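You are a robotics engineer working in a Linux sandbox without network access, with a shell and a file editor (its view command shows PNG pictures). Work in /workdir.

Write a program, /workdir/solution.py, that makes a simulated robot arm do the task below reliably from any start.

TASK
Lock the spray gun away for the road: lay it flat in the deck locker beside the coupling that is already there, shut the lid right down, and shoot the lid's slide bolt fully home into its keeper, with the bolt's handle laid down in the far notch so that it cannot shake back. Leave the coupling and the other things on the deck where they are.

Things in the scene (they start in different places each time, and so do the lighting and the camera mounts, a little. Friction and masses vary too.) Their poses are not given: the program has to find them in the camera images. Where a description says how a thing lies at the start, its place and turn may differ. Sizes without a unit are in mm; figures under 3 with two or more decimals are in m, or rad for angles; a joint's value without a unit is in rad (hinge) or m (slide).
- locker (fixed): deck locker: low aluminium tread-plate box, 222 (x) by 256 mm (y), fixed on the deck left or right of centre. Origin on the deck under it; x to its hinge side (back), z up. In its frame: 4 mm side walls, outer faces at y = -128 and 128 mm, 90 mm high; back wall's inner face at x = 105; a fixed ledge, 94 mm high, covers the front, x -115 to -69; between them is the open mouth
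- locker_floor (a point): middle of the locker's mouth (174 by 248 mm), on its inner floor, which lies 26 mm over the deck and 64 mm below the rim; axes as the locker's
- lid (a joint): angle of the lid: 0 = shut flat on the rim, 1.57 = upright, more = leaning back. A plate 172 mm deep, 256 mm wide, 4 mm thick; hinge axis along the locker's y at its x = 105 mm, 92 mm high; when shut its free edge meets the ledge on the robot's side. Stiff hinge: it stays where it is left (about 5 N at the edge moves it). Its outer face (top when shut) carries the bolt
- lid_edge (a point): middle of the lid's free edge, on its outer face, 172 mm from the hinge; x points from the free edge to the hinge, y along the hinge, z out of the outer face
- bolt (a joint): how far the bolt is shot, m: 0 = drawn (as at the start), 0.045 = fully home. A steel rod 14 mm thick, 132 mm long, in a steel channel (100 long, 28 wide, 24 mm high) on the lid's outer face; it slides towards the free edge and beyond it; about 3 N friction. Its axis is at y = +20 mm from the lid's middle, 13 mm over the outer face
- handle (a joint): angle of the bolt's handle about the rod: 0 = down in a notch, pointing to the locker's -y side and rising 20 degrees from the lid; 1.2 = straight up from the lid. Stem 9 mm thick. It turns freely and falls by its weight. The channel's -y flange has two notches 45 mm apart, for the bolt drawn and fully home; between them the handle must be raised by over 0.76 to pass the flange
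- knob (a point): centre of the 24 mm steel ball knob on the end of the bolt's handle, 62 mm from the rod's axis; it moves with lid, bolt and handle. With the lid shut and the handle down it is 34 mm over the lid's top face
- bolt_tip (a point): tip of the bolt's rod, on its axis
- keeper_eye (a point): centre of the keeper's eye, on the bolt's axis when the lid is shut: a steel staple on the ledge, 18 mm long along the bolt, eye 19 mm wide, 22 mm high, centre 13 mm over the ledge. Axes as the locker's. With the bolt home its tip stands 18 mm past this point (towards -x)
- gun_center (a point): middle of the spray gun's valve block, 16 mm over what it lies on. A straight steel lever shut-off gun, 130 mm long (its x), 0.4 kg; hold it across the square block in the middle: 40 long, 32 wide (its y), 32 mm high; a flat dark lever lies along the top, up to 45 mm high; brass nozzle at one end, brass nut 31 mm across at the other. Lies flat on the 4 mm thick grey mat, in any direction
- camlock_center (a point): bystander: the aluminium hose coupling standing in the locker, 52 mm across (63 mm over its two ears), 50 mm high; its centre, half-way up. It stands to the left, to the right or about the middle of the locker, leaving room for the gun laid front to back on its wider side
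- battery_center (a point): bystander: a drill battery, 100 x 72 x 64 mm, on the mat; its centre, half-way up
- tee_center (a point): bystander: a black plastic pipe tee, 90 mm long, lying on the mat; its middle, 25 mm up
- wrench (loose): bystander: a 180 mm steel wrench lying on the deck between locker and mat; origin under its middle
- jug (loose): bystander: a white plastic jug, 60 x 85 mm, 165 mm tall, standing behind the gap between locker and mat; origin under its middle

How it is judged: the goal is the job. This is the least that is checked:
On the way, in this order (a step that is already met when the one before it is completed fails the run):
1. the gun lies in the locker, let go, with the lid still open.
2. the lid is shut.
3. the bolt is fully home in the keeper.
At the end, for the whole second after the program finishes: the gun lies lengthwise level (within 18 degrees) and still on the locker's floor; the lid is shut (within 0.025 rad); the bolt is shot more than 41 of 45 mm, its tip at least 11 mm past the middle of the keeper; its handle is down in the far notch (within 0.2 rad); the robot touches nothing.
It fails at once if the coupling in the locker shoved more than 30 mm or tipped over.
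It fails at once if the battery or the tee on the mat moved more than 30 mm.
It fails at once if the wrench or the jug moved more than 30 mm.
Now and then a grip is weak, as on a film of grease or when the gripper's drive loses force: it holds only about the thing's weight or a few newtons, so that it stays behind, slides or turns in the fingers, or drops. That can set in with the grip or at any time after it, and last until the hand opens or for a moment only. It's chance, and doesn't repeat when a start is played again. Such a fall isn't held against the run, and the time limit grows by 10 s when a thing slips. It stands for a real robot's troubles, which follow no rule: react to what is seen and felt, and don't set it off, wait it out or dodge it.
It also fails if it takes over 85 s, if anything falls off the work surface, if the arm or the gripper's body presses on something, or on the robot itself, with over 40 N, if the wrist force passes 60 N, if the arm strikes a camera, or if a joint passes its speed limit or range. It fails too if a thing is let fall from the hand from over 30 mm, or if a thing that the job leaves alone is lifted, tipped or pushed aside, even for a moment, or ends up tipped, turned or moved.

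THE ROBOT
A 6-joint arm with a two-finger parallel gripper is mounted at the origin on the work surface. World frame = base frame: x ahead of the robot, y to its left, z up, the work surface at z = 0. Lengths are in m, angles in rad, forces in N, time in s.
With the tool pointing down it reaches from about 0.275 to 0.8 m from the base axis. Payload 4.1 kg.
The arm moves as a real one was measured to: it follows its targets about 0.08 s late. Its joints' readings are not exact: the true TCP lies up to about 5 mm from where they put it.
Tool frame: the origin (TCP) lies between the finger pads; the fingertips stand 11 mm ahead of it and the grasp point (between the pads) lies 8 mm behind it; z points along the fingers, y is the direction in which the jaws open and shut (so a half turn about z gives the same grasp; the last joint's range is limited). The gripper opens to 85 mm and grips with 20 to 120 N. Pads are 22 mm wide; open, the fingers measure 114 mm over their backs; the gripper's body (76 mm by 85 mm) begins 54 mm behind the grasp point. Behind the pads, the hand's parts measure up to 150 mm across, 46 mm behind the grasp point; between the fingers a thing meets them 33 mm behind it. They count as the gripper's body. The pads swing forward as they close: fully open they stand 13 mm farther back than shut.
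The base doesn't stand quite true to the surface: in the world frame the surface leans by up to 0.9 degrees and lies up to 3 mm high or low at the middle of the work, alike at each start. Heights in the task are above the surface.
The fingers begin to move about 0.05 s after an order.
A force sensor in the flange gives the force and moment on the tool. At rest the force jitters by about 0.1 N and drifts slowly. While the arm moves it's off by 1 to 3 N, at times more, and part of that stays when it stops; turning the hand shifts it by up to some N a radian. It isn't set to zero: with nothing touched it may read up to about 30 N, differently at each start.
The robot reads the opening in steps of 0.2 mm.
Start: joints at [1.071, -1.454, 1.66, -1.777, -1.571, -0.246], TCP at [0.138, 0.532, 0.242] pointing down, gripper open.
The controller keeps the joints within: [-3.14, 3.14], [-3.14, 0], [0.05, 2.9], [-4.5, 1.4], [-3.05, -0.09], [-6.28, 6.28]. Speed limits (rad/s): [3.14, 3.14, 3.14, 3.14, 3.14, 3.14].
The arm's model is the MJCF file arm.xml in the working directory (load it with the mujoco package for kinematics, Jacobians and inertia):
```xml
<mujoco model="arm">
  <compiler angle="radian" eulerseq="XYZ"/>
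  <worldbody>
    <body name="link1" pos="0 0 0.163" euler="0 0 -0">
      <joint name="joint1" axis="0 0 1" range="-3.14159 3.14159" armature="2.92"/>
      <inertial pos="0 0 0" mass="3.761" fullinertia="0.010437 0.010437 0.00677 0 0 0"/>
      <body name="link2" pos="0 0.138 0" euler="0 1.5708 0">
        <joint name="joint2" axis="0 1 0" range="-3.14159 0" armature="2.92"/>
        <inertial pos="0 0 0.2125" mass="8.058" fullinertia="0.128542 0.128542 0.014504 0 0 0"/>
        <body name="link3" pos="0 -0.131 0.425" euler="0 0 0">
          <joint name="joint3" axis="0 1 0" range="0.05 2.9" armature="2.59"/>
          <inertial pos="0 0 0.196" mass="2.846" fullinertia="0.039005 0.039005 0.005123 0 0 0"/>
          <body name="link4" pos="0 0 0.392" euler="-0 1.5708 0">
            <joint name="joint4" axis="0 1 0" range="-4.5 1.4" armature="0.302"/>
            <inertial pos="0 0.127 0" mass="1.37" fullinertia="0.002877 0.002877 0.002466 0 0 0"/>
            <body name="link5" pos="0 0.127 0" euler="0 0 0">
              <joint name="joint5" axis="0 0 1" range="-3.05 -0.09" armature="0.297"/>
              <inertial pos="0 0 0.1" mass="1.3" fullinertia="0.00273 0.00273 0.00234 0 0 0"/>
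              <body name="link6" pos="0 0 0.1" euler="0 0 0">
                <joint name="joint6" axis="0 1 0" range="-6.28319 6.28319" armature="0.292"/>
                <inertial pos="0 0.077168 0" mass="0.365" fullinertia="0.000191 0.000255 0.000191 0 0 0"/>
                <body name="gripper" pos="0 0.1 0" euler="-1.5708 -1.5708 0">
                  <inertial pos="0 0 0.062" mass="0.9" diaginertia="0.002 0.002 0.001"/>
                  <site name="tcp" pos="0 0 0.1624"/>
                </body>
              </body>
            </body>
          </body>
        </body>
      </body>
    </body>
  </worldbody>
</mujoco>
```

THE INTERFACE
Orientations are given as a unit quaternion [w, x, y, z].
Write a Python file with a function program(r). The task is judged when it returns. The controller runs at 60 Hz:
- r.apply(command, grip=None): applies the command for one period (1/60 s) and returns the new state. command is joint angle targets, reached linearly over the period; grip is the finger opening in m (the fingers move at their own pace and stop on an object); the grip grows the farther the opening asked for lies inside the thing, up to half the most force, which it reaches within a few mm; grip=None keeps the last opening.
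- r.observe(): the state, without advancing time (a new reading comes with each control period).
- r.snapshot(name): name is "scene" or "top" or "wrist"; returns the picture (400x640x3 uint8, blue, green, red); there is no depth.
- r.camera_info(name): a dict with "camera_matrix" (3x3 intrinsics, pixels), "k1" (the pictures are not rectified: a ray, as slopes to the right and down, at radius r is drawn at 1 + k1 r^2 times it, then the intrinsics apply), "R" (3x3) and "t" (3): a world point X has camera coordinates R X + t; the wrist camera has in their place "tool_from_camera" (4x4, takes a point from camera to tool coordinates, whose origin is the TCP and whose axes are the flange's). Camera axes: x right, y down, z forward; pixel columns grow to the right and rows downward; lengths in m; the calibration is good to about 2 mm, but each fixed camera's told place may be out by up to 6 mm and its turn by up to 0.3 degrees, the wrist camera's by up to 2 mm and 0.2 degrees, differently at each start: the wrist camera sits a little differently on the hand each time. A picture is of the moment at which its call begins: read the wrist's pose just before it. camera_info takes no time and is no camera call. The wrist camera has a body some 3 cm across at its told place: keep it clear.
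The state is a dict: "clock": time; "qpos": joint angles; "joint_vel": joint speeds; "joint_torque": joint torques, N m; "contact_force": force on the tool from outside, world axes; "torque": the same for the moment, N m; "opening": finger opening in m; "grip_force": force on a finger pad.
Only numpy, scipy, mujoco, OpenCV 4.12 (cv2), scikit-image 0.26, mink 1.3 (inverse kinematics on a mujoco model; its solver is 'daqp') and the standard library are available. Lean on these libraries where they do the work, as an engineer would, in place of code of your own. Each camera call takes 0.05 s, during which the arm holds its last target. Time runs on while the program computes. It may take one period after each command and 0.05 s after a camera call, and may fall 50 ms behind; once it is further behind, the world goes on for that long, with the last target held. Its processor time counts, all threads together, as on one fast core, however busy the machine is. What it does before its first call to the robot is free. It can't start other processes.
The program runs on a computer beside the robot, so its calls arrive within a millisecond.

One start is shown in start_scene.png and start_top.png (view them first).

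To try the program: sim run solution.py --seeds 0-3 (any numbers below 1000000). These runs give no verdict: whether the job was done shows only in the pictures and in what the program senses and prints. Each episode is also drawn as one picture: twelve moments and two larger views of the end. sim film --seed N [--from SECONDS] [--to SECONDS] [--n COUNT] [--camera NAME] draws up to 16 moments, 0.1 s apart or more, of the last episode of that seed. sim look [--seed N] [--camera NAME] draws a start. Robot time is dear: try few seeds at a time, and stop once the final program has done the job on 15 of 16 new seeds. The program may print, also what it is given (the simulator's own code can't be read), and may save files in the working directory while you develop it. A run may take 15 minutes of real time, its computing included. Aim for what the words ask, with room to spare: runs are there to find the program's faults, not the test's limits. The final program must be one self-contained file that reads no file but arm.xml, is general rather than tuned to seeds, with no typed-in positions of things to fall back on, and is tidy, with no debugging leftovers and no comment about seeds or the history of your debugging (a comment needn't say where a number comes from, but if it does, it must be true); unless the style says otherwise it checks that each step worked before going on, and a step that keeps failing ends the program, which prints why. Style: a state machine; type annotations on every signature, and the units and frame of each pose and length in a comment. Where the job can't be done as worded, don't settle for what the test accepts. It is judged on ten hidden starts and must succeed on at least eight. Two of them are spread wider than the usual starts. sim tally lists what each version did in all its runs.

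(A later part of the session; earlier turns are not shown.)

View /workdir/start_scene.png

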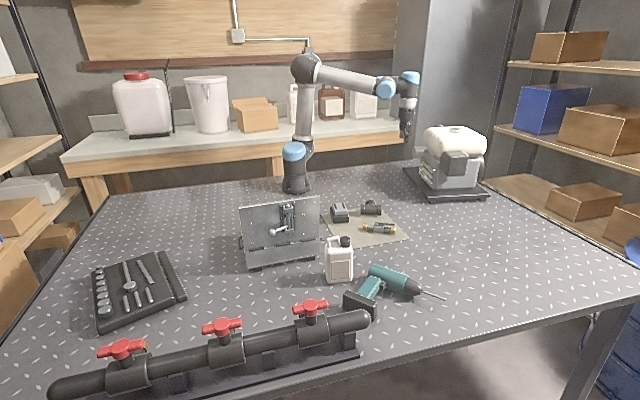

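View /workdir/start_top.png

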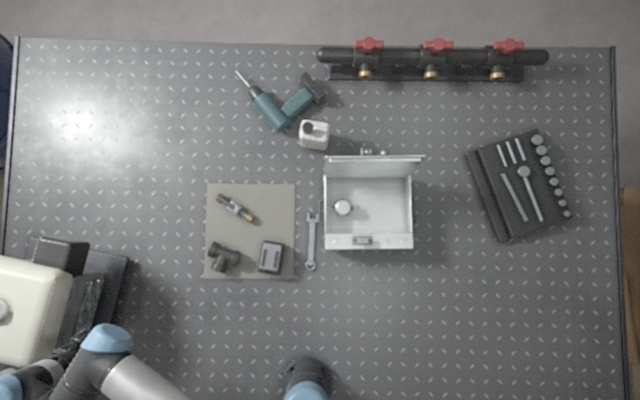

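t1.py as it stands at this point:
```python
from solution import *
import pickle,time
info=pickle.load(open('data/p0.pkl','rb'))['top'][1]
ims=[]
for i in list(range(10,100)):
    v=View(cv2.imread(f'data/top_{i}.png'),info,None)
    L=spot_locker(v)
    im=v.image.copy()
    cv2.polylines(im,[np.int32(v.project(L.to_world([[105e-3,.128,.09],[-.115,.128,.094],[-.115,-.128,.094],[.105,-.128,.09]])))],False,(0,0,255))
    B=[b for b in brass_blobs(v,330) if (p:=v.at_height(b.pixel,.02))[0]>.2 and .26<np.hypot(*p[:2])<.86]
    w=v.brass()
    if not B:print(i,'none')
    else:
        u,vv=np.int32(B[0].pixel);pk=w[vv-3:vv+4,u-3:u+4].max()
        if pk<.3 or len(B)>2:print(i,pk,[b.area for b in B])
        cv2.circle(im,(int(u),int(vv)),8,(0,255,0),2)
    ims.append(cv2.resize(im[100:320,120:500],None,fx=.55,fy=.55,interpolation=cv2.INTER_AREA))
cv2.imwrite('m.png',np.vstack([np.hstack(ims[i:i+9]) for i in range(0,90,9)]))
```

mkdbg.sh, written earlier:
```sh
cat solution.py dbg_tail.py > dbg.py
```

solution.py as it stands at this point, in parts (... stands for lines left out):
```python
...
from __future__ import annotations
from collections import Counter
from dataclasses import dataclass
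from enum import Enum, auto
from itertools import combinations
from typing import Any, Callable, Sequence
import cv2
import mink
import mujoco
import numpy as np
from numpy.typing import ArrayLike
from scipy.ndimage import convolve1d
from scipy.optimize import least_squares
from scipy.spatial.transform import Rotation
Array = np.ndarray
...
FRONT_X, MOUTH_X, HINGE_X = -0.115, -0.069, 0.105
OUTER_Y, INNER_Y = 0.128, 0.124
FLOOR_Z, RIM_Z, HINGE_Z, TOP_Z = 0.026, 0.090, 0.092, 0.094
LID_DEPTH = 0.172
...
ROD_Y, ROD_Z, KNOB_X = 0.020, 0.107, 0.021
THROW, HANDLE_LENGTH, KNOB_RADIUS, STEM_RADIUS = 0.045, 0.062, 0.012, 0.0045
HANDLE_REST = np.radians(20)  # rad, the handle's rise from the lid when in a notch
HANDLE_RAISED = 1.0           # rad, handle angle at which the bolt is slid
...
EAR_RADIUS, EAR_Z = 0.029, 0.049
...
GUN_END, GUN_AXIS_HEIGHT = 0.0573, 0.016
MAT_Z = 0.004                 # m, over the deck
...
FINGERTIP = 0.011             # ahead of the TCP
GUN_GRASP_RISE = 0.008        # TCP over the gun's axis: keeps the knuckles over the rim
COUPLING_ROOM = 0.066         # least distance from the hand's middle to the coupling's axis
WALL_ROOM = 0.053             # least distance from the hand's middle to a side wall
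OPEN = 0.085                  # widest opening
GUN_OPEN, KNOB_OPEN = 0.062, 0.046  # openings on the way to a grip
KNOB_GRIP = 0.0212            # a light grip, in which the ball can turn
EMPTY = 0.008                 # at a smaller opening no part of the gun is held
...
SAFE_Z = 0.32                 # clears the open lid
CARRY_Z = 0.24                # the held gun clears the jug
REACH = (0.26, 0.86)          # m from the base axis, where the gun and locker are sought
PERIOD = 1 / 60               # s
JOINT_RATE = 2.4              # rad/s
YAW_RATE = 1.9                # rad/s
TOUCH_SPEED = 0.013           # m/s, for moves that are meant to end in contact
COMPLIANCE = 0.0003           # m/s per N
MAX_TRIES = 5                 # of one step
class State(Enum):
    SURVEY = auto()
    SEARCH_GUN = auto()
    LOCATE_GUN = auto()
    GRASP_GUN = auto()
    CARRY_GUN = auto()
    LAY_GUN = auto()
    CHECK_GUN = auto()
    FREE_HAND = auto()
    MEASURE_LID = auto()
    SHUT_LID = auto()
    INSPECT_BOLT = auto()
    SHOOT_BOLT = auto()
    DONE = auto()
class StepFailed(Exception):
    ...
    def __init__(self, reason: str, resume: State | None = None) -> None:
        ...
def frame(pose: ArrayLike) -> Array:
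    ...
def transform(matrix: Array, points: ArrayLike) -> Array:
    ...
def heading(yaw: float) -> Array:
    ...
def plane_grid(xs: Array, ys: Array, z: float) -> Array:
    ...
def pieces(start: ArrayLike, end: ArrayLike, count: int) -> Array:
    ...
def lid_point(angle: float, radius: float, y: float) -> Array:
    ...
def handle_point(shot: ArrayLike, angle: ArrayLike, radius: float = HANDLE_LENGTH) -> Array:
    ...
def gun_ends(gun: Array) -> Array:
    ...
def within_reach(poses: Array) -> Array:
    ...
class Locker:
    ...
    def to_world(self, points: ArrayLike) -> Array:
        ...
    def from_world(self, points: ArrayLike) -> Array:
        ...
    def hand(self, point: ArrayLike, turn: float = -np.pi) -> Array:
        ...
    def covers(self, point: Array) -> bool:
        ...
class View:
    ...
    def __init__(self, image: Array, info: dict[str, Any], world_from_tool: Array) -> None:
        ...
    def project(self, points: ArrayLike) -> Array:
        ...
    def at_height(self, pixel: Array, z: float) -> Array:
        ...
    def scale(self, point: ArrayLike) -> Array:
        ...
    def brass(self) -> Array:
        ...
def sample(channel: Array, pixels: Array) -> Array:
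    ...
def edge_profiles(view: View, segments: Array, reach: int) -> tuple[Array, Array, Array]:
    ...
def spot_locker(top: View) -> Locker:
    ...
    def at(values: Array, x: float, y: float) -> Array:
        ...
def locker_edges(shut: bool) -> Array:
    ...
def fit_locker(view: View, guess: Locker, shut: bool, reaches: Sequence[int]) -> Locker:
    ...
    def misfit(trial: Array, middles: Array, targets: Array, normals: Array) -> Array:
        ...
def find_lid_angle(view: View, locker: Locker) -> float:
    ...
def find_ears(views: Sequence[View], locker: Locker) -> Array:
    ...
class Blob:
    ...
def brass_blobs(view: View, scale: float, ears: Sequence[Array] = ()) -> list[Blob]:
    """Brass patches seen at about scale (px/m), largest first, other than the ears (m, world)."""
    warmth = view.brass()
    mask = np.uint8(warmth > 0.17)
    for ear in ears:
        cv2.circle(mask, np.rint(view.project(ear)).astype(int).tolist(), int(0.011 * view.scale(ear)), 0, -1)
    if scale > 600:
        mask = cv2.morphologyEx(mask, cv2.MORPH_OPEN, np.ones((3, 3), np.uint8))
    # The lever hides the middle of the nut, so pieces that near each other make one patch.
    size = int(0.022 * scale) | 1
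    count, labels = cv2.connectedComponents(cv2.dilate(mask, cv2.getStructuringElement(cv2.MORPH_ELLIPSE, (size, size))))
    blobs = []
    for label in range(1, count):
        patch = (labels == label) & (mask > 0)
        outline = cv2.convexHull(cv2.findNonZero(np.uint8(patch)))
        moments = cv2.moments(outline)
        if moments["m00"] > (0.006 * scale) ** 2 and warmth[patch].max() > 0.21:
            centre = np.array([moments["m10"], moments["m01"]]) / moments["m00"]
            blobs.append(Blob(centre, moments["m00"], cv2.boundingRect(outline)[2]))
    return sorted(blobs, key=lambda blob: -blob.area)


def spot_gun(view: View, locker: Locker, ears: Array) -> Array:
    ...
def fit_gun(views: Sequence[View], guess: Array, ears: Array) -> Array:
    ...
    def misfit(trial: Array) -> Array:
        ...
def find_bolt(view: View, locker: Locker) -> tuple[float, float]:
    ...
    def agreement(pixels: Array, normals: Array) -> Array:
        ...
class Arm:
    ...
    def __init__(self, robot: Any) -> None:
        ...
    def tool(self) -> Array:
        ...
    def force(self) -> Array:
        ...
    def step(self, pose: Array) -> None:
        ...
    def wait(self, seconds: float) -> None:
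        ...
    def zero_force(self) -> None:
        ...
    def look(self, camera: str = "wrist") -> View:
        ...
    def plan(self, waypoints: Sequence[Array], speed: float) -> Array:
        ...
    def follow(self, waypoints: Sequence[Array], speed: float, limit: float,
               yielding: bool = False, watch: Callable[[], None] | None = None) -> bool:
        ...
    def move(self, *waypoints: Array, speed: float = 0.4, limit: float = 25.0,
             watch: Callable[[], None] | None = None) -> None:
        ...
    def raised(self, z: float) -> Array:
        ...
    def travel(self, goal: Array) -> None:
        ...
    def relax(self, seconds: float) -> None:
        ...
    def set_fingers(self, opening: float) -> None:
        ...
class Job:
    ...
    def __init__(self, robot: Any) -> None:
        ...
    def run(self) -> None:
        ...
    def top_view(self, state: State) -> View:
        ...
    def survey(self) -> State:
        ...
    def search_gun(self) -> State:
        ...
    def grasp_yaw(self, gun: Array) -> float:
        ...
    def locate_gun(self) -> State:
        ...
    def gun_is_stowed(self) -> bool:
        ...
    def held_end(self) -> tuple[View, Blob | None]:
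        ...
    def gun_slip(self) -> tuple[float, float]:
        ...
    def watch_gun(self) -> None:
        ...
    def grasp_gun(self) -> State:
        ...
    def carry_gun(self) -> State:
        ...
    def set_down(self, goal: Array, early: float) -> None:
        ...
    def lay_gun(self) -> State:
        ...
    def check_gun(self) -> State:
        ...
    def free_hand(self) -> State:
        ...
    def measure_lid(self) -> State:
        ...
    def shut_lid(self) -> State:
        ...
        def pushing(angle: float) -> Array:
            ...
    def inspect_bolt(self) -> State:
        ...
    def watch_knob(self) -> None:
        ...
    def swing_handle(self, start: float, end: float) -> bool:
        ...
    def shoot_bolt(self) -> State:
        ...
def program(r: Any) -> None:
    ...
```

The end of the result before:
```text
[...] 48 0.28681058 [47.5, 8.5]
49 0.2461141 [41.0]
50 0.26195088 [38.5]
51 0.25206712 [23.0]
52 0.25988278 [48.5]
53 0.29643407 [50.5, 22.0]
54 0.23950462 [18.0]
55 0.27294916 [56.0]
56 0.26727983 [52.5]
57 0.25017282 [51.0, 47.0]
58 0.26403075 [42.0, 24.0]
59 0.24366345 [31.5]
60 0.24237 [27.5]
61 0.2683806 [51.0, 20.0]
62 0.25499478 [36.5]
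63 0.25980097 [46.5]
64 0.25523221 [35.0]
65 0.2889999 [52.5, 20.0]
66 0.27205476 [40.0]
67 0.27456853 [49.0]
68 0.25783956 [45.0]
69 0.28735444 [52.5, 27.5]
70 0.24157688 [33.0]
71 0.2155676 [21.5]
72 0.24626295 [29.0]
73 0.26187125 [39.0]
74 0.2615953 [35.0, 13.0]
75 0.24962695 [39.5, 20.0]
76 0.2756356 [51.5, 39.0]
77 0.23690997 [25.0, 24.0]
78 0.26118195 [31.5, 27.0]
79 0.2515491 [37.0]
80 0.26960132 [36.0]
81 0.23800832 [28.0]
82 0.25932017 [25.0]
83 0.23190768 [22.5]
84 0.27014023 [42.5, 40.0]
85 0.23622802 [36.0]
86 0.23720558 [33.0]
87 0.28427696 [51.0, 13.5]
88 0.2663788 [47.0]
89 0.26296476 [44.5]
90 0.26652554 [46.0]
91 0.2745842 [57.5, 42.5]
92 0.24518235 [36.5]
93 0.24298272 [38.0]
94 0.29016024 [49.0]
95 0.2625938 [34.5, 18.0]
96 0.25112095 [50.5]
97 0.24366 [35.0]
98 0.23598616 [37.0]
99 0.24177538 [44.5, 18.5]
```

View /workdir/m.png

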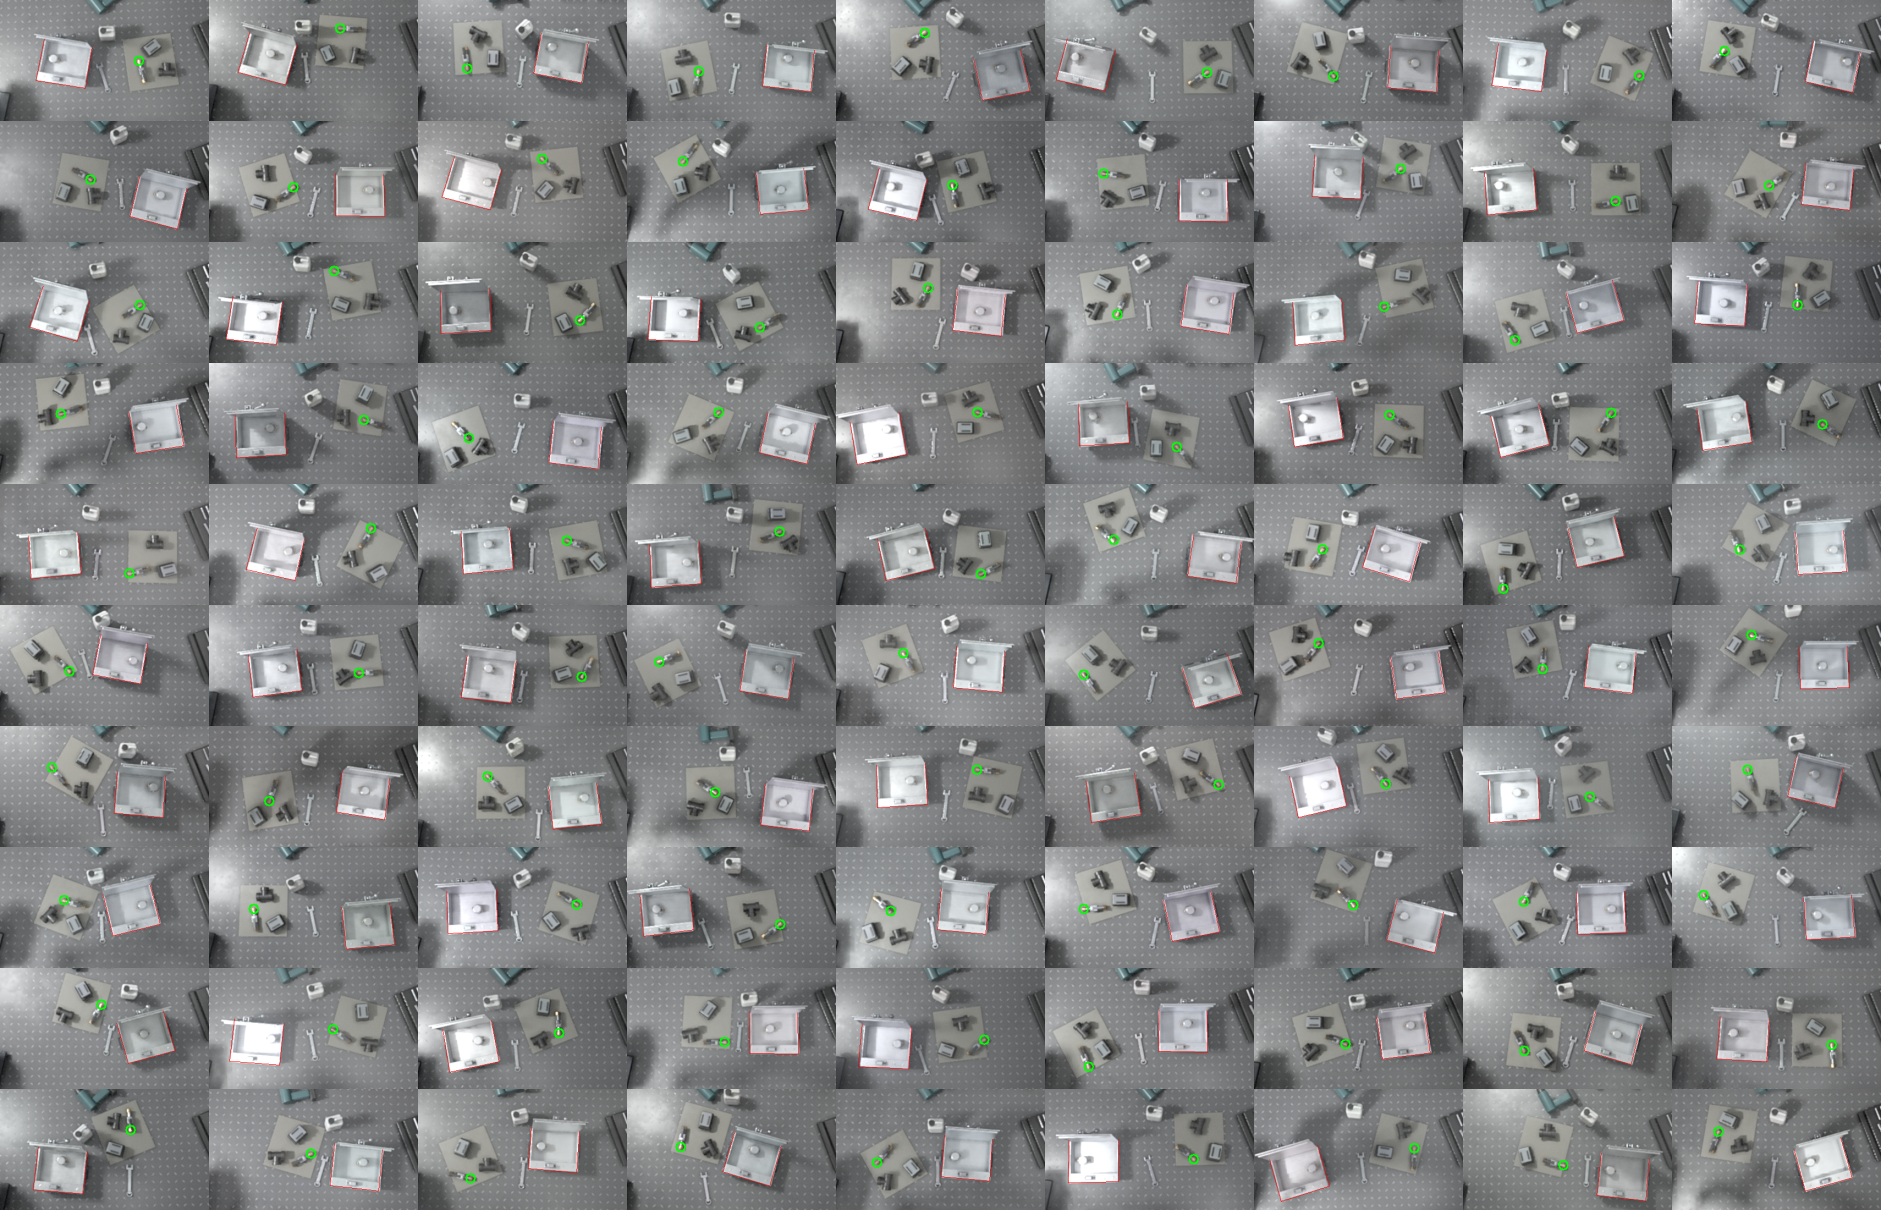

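```bash
cd /workdir; python - <<'E'
s=open('solution.py').read()
def rep(a,b):
    global s
    assert s.count(a)==1,a
    s=s.replace(a,b)
rep('''    mask = np.uint8(warmth > 0.17)
''','''    distant = scale < 600  # small patches lose colour to their surroundings
    level = 0.135 if distant else 0.17
    mask = np.uint8(warmth > level)
''')
rep("if scale > 600:","if not distant:")
rep(".max() > 0.21:",".max() > level + 0.04:")
open('solution.py','w').write(s)
E
sed -i 's/pk<.3 or/pk<.22 or B[0].area>100 or/' t1.py; python t1.py; rm data/r_*; sh mkdbg.sh; sim run dbg.py --seeds 25,55,71,91
```

```text
71 0.2155676 [39.0]
seed 25: ran (44.23 s, 0.25 s of it while the program computed)
  peaks (forces smoothed over 0.04 s; joint_speed as a share of its limit): {'wrist_N': 15.54, 'joint_speed': 0.6}
  printed:
    4.7 survey (array([ 0.5471,  0.1019,  0.0017, -0.0683]), array([0.029, 0.   ]), array([ 0.012 , -0.0685]))
    8.7 locate_gun [ 0.55   -0.2109  0.0206 -0.9329 -0.0017]
    12.2 gun_slip [0.0001 0.    ]
    12.2 grasp_gun (0.030751, 60)
    14.3 carry_gun 
    14.6 gun_slip [-0.001   0.0066]
    19.9 lay_gun 
    21.7 check_gun (array([ 0.011 , -0.0698,  0.0392]), array([ 0.0002, -0.0212]))
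    22.7 measure_lid 2.29
    29.9 shut_lid 0.0
    32.4 inspect_bolt [0.0002 0.02  ]
    41.5 shoot_bolt 
    42.9 inspect_bolt [0.045 0.04 ]
    42.9 s: the gun is stowed, the lid shut and the bolt home.
    data/r_546_102.pkl
seed 55: ran (44.57 s, 0.13 s of it while the program computed)
  peaks (forces smoothed over 0.04 s; joint_speed as a share of its limit): {'wrist_N': 18.59, 'joint_speed': 0.68}
  printed:
    4.7 survey (array([ 0.5627, -0.096 ,  0.0048, -0.1464]), array([ 0.005, -0.074]), array([0.024 , 0.0315]))
    8.6 locate_gun [ 0.5279  0.2304  0.0177 -2.3218  0.0355]
    12.1 gun_slip [-0.0003  0.0017]
    12.1 grasp_gun (0.030751, 61)
    14.2 carry_gun 
    14.4 gun_slip [-0.0009  0.0071]
    20.1 lay_gun 
    21.9 check_gun (array([0.0233, 0.0318, 0.0364]), array([ 0.0077, -0.0149]))
    22.8 measure_lid 2.29
    30.3 shut_lid 0.0
    32.8 inspect_bolt [0.0002 0.04  ]
    41.9 shoot_bolt 
    43.2 inspect_bolt [0.045 0.04 ]
    43.2 s: the gun is stowed, the lid shut and the bolt home.
    data/r_561_-97.pkl
seed 71: ran (45.19 s, 0.17 s of it while the program computed)
  peaks (forces smoothed over 0.04 s; joint_speed as a share of its limit): {'wrist_N': 16.99, 'joint_speed': 0.62}
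  printed:
    4.5 survey (array([0.4542, 0.2612, 0.001 , 0.081 ]), array([ 0.036, -0.015]), array([0.012, 0.061]))
    8.7 locate_gun [ 0.4347 -0.2009  0.0227  1.0306 -0.049 ]
    12.2 gun_slip [-0.0006  0.0049]
    12.2 grasp_gun (0.030751, 60)
    15.1 carry_gun 
    15.3 gun_slip [-0.0013  0.0101]
    20.9 lay_gun 
    22.8 check_gun (array([0.012 , 0.0617, 0.038 ]), array([ 0.0004, -0.0169]))
    23.7 measure_lid 2.29
    31.0 shut_lid 0.0
    33.4 inspect_bolt [0.0002 0.    ]
    42.5 shoot_bolt 
    43.8 inspect_bolt [0.045 0.   ]
    43.8 s: the gun is stowed, the lid shut and the bolt home.
    data/r_451_259.pkl
seed 91: ran (44.65 s, 0.2 s of it while the program computed)
  peaks (forces smoothed over 0.04 s; joint_speed as a share of its limit): {'wrist_N': 20.28, 'joint_speed': 0.57}
  printed:
    4.7 survey (array([ 0.4417,  0.2549,  0.0019, -0.109 ]), array([0.051, 0.007]), array([ 0.012, -0.065]))
    8.5 locate_gun [ 0.7114 -0.1325  0.02   -3.0364 -0.0129]
    12.1 gun_slip [-0.0003  0.0016]
    12.1 grasp_gun (0.030751, 62)
    14.9 carry_gun 
    15.2 gun_slip [-0.0008  0.0051]
    20.4 lay_gun 
    22.2 check_gun (array([ 0.0109, -0.0639,  0.0419]), array([ 0.0042, -0.0335]))
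    23.1 measure_lid 2.27
    30.4 shut_lid 0.0
    32.9 inspect_bolt [0.0002 0.02  ]
    42.0 shoot_bolt 
    43.3 inspect_bolt [0.0457 0.02  ]
    43.3 s: the gun is stowed, the lid shut and the bolt home.
    data/r_439_251.pkl
seed 25 drawn, picture: /workdir/pics/film_16_25.png
seed 55 drawn, picture: /workdir/pics/film_16_55.png
seed 71 drawn, picture: /workdir/pics/film_16_71.png
seed 91 drawn, picture: /workdir/pics/film_16_91.png
4 run
```

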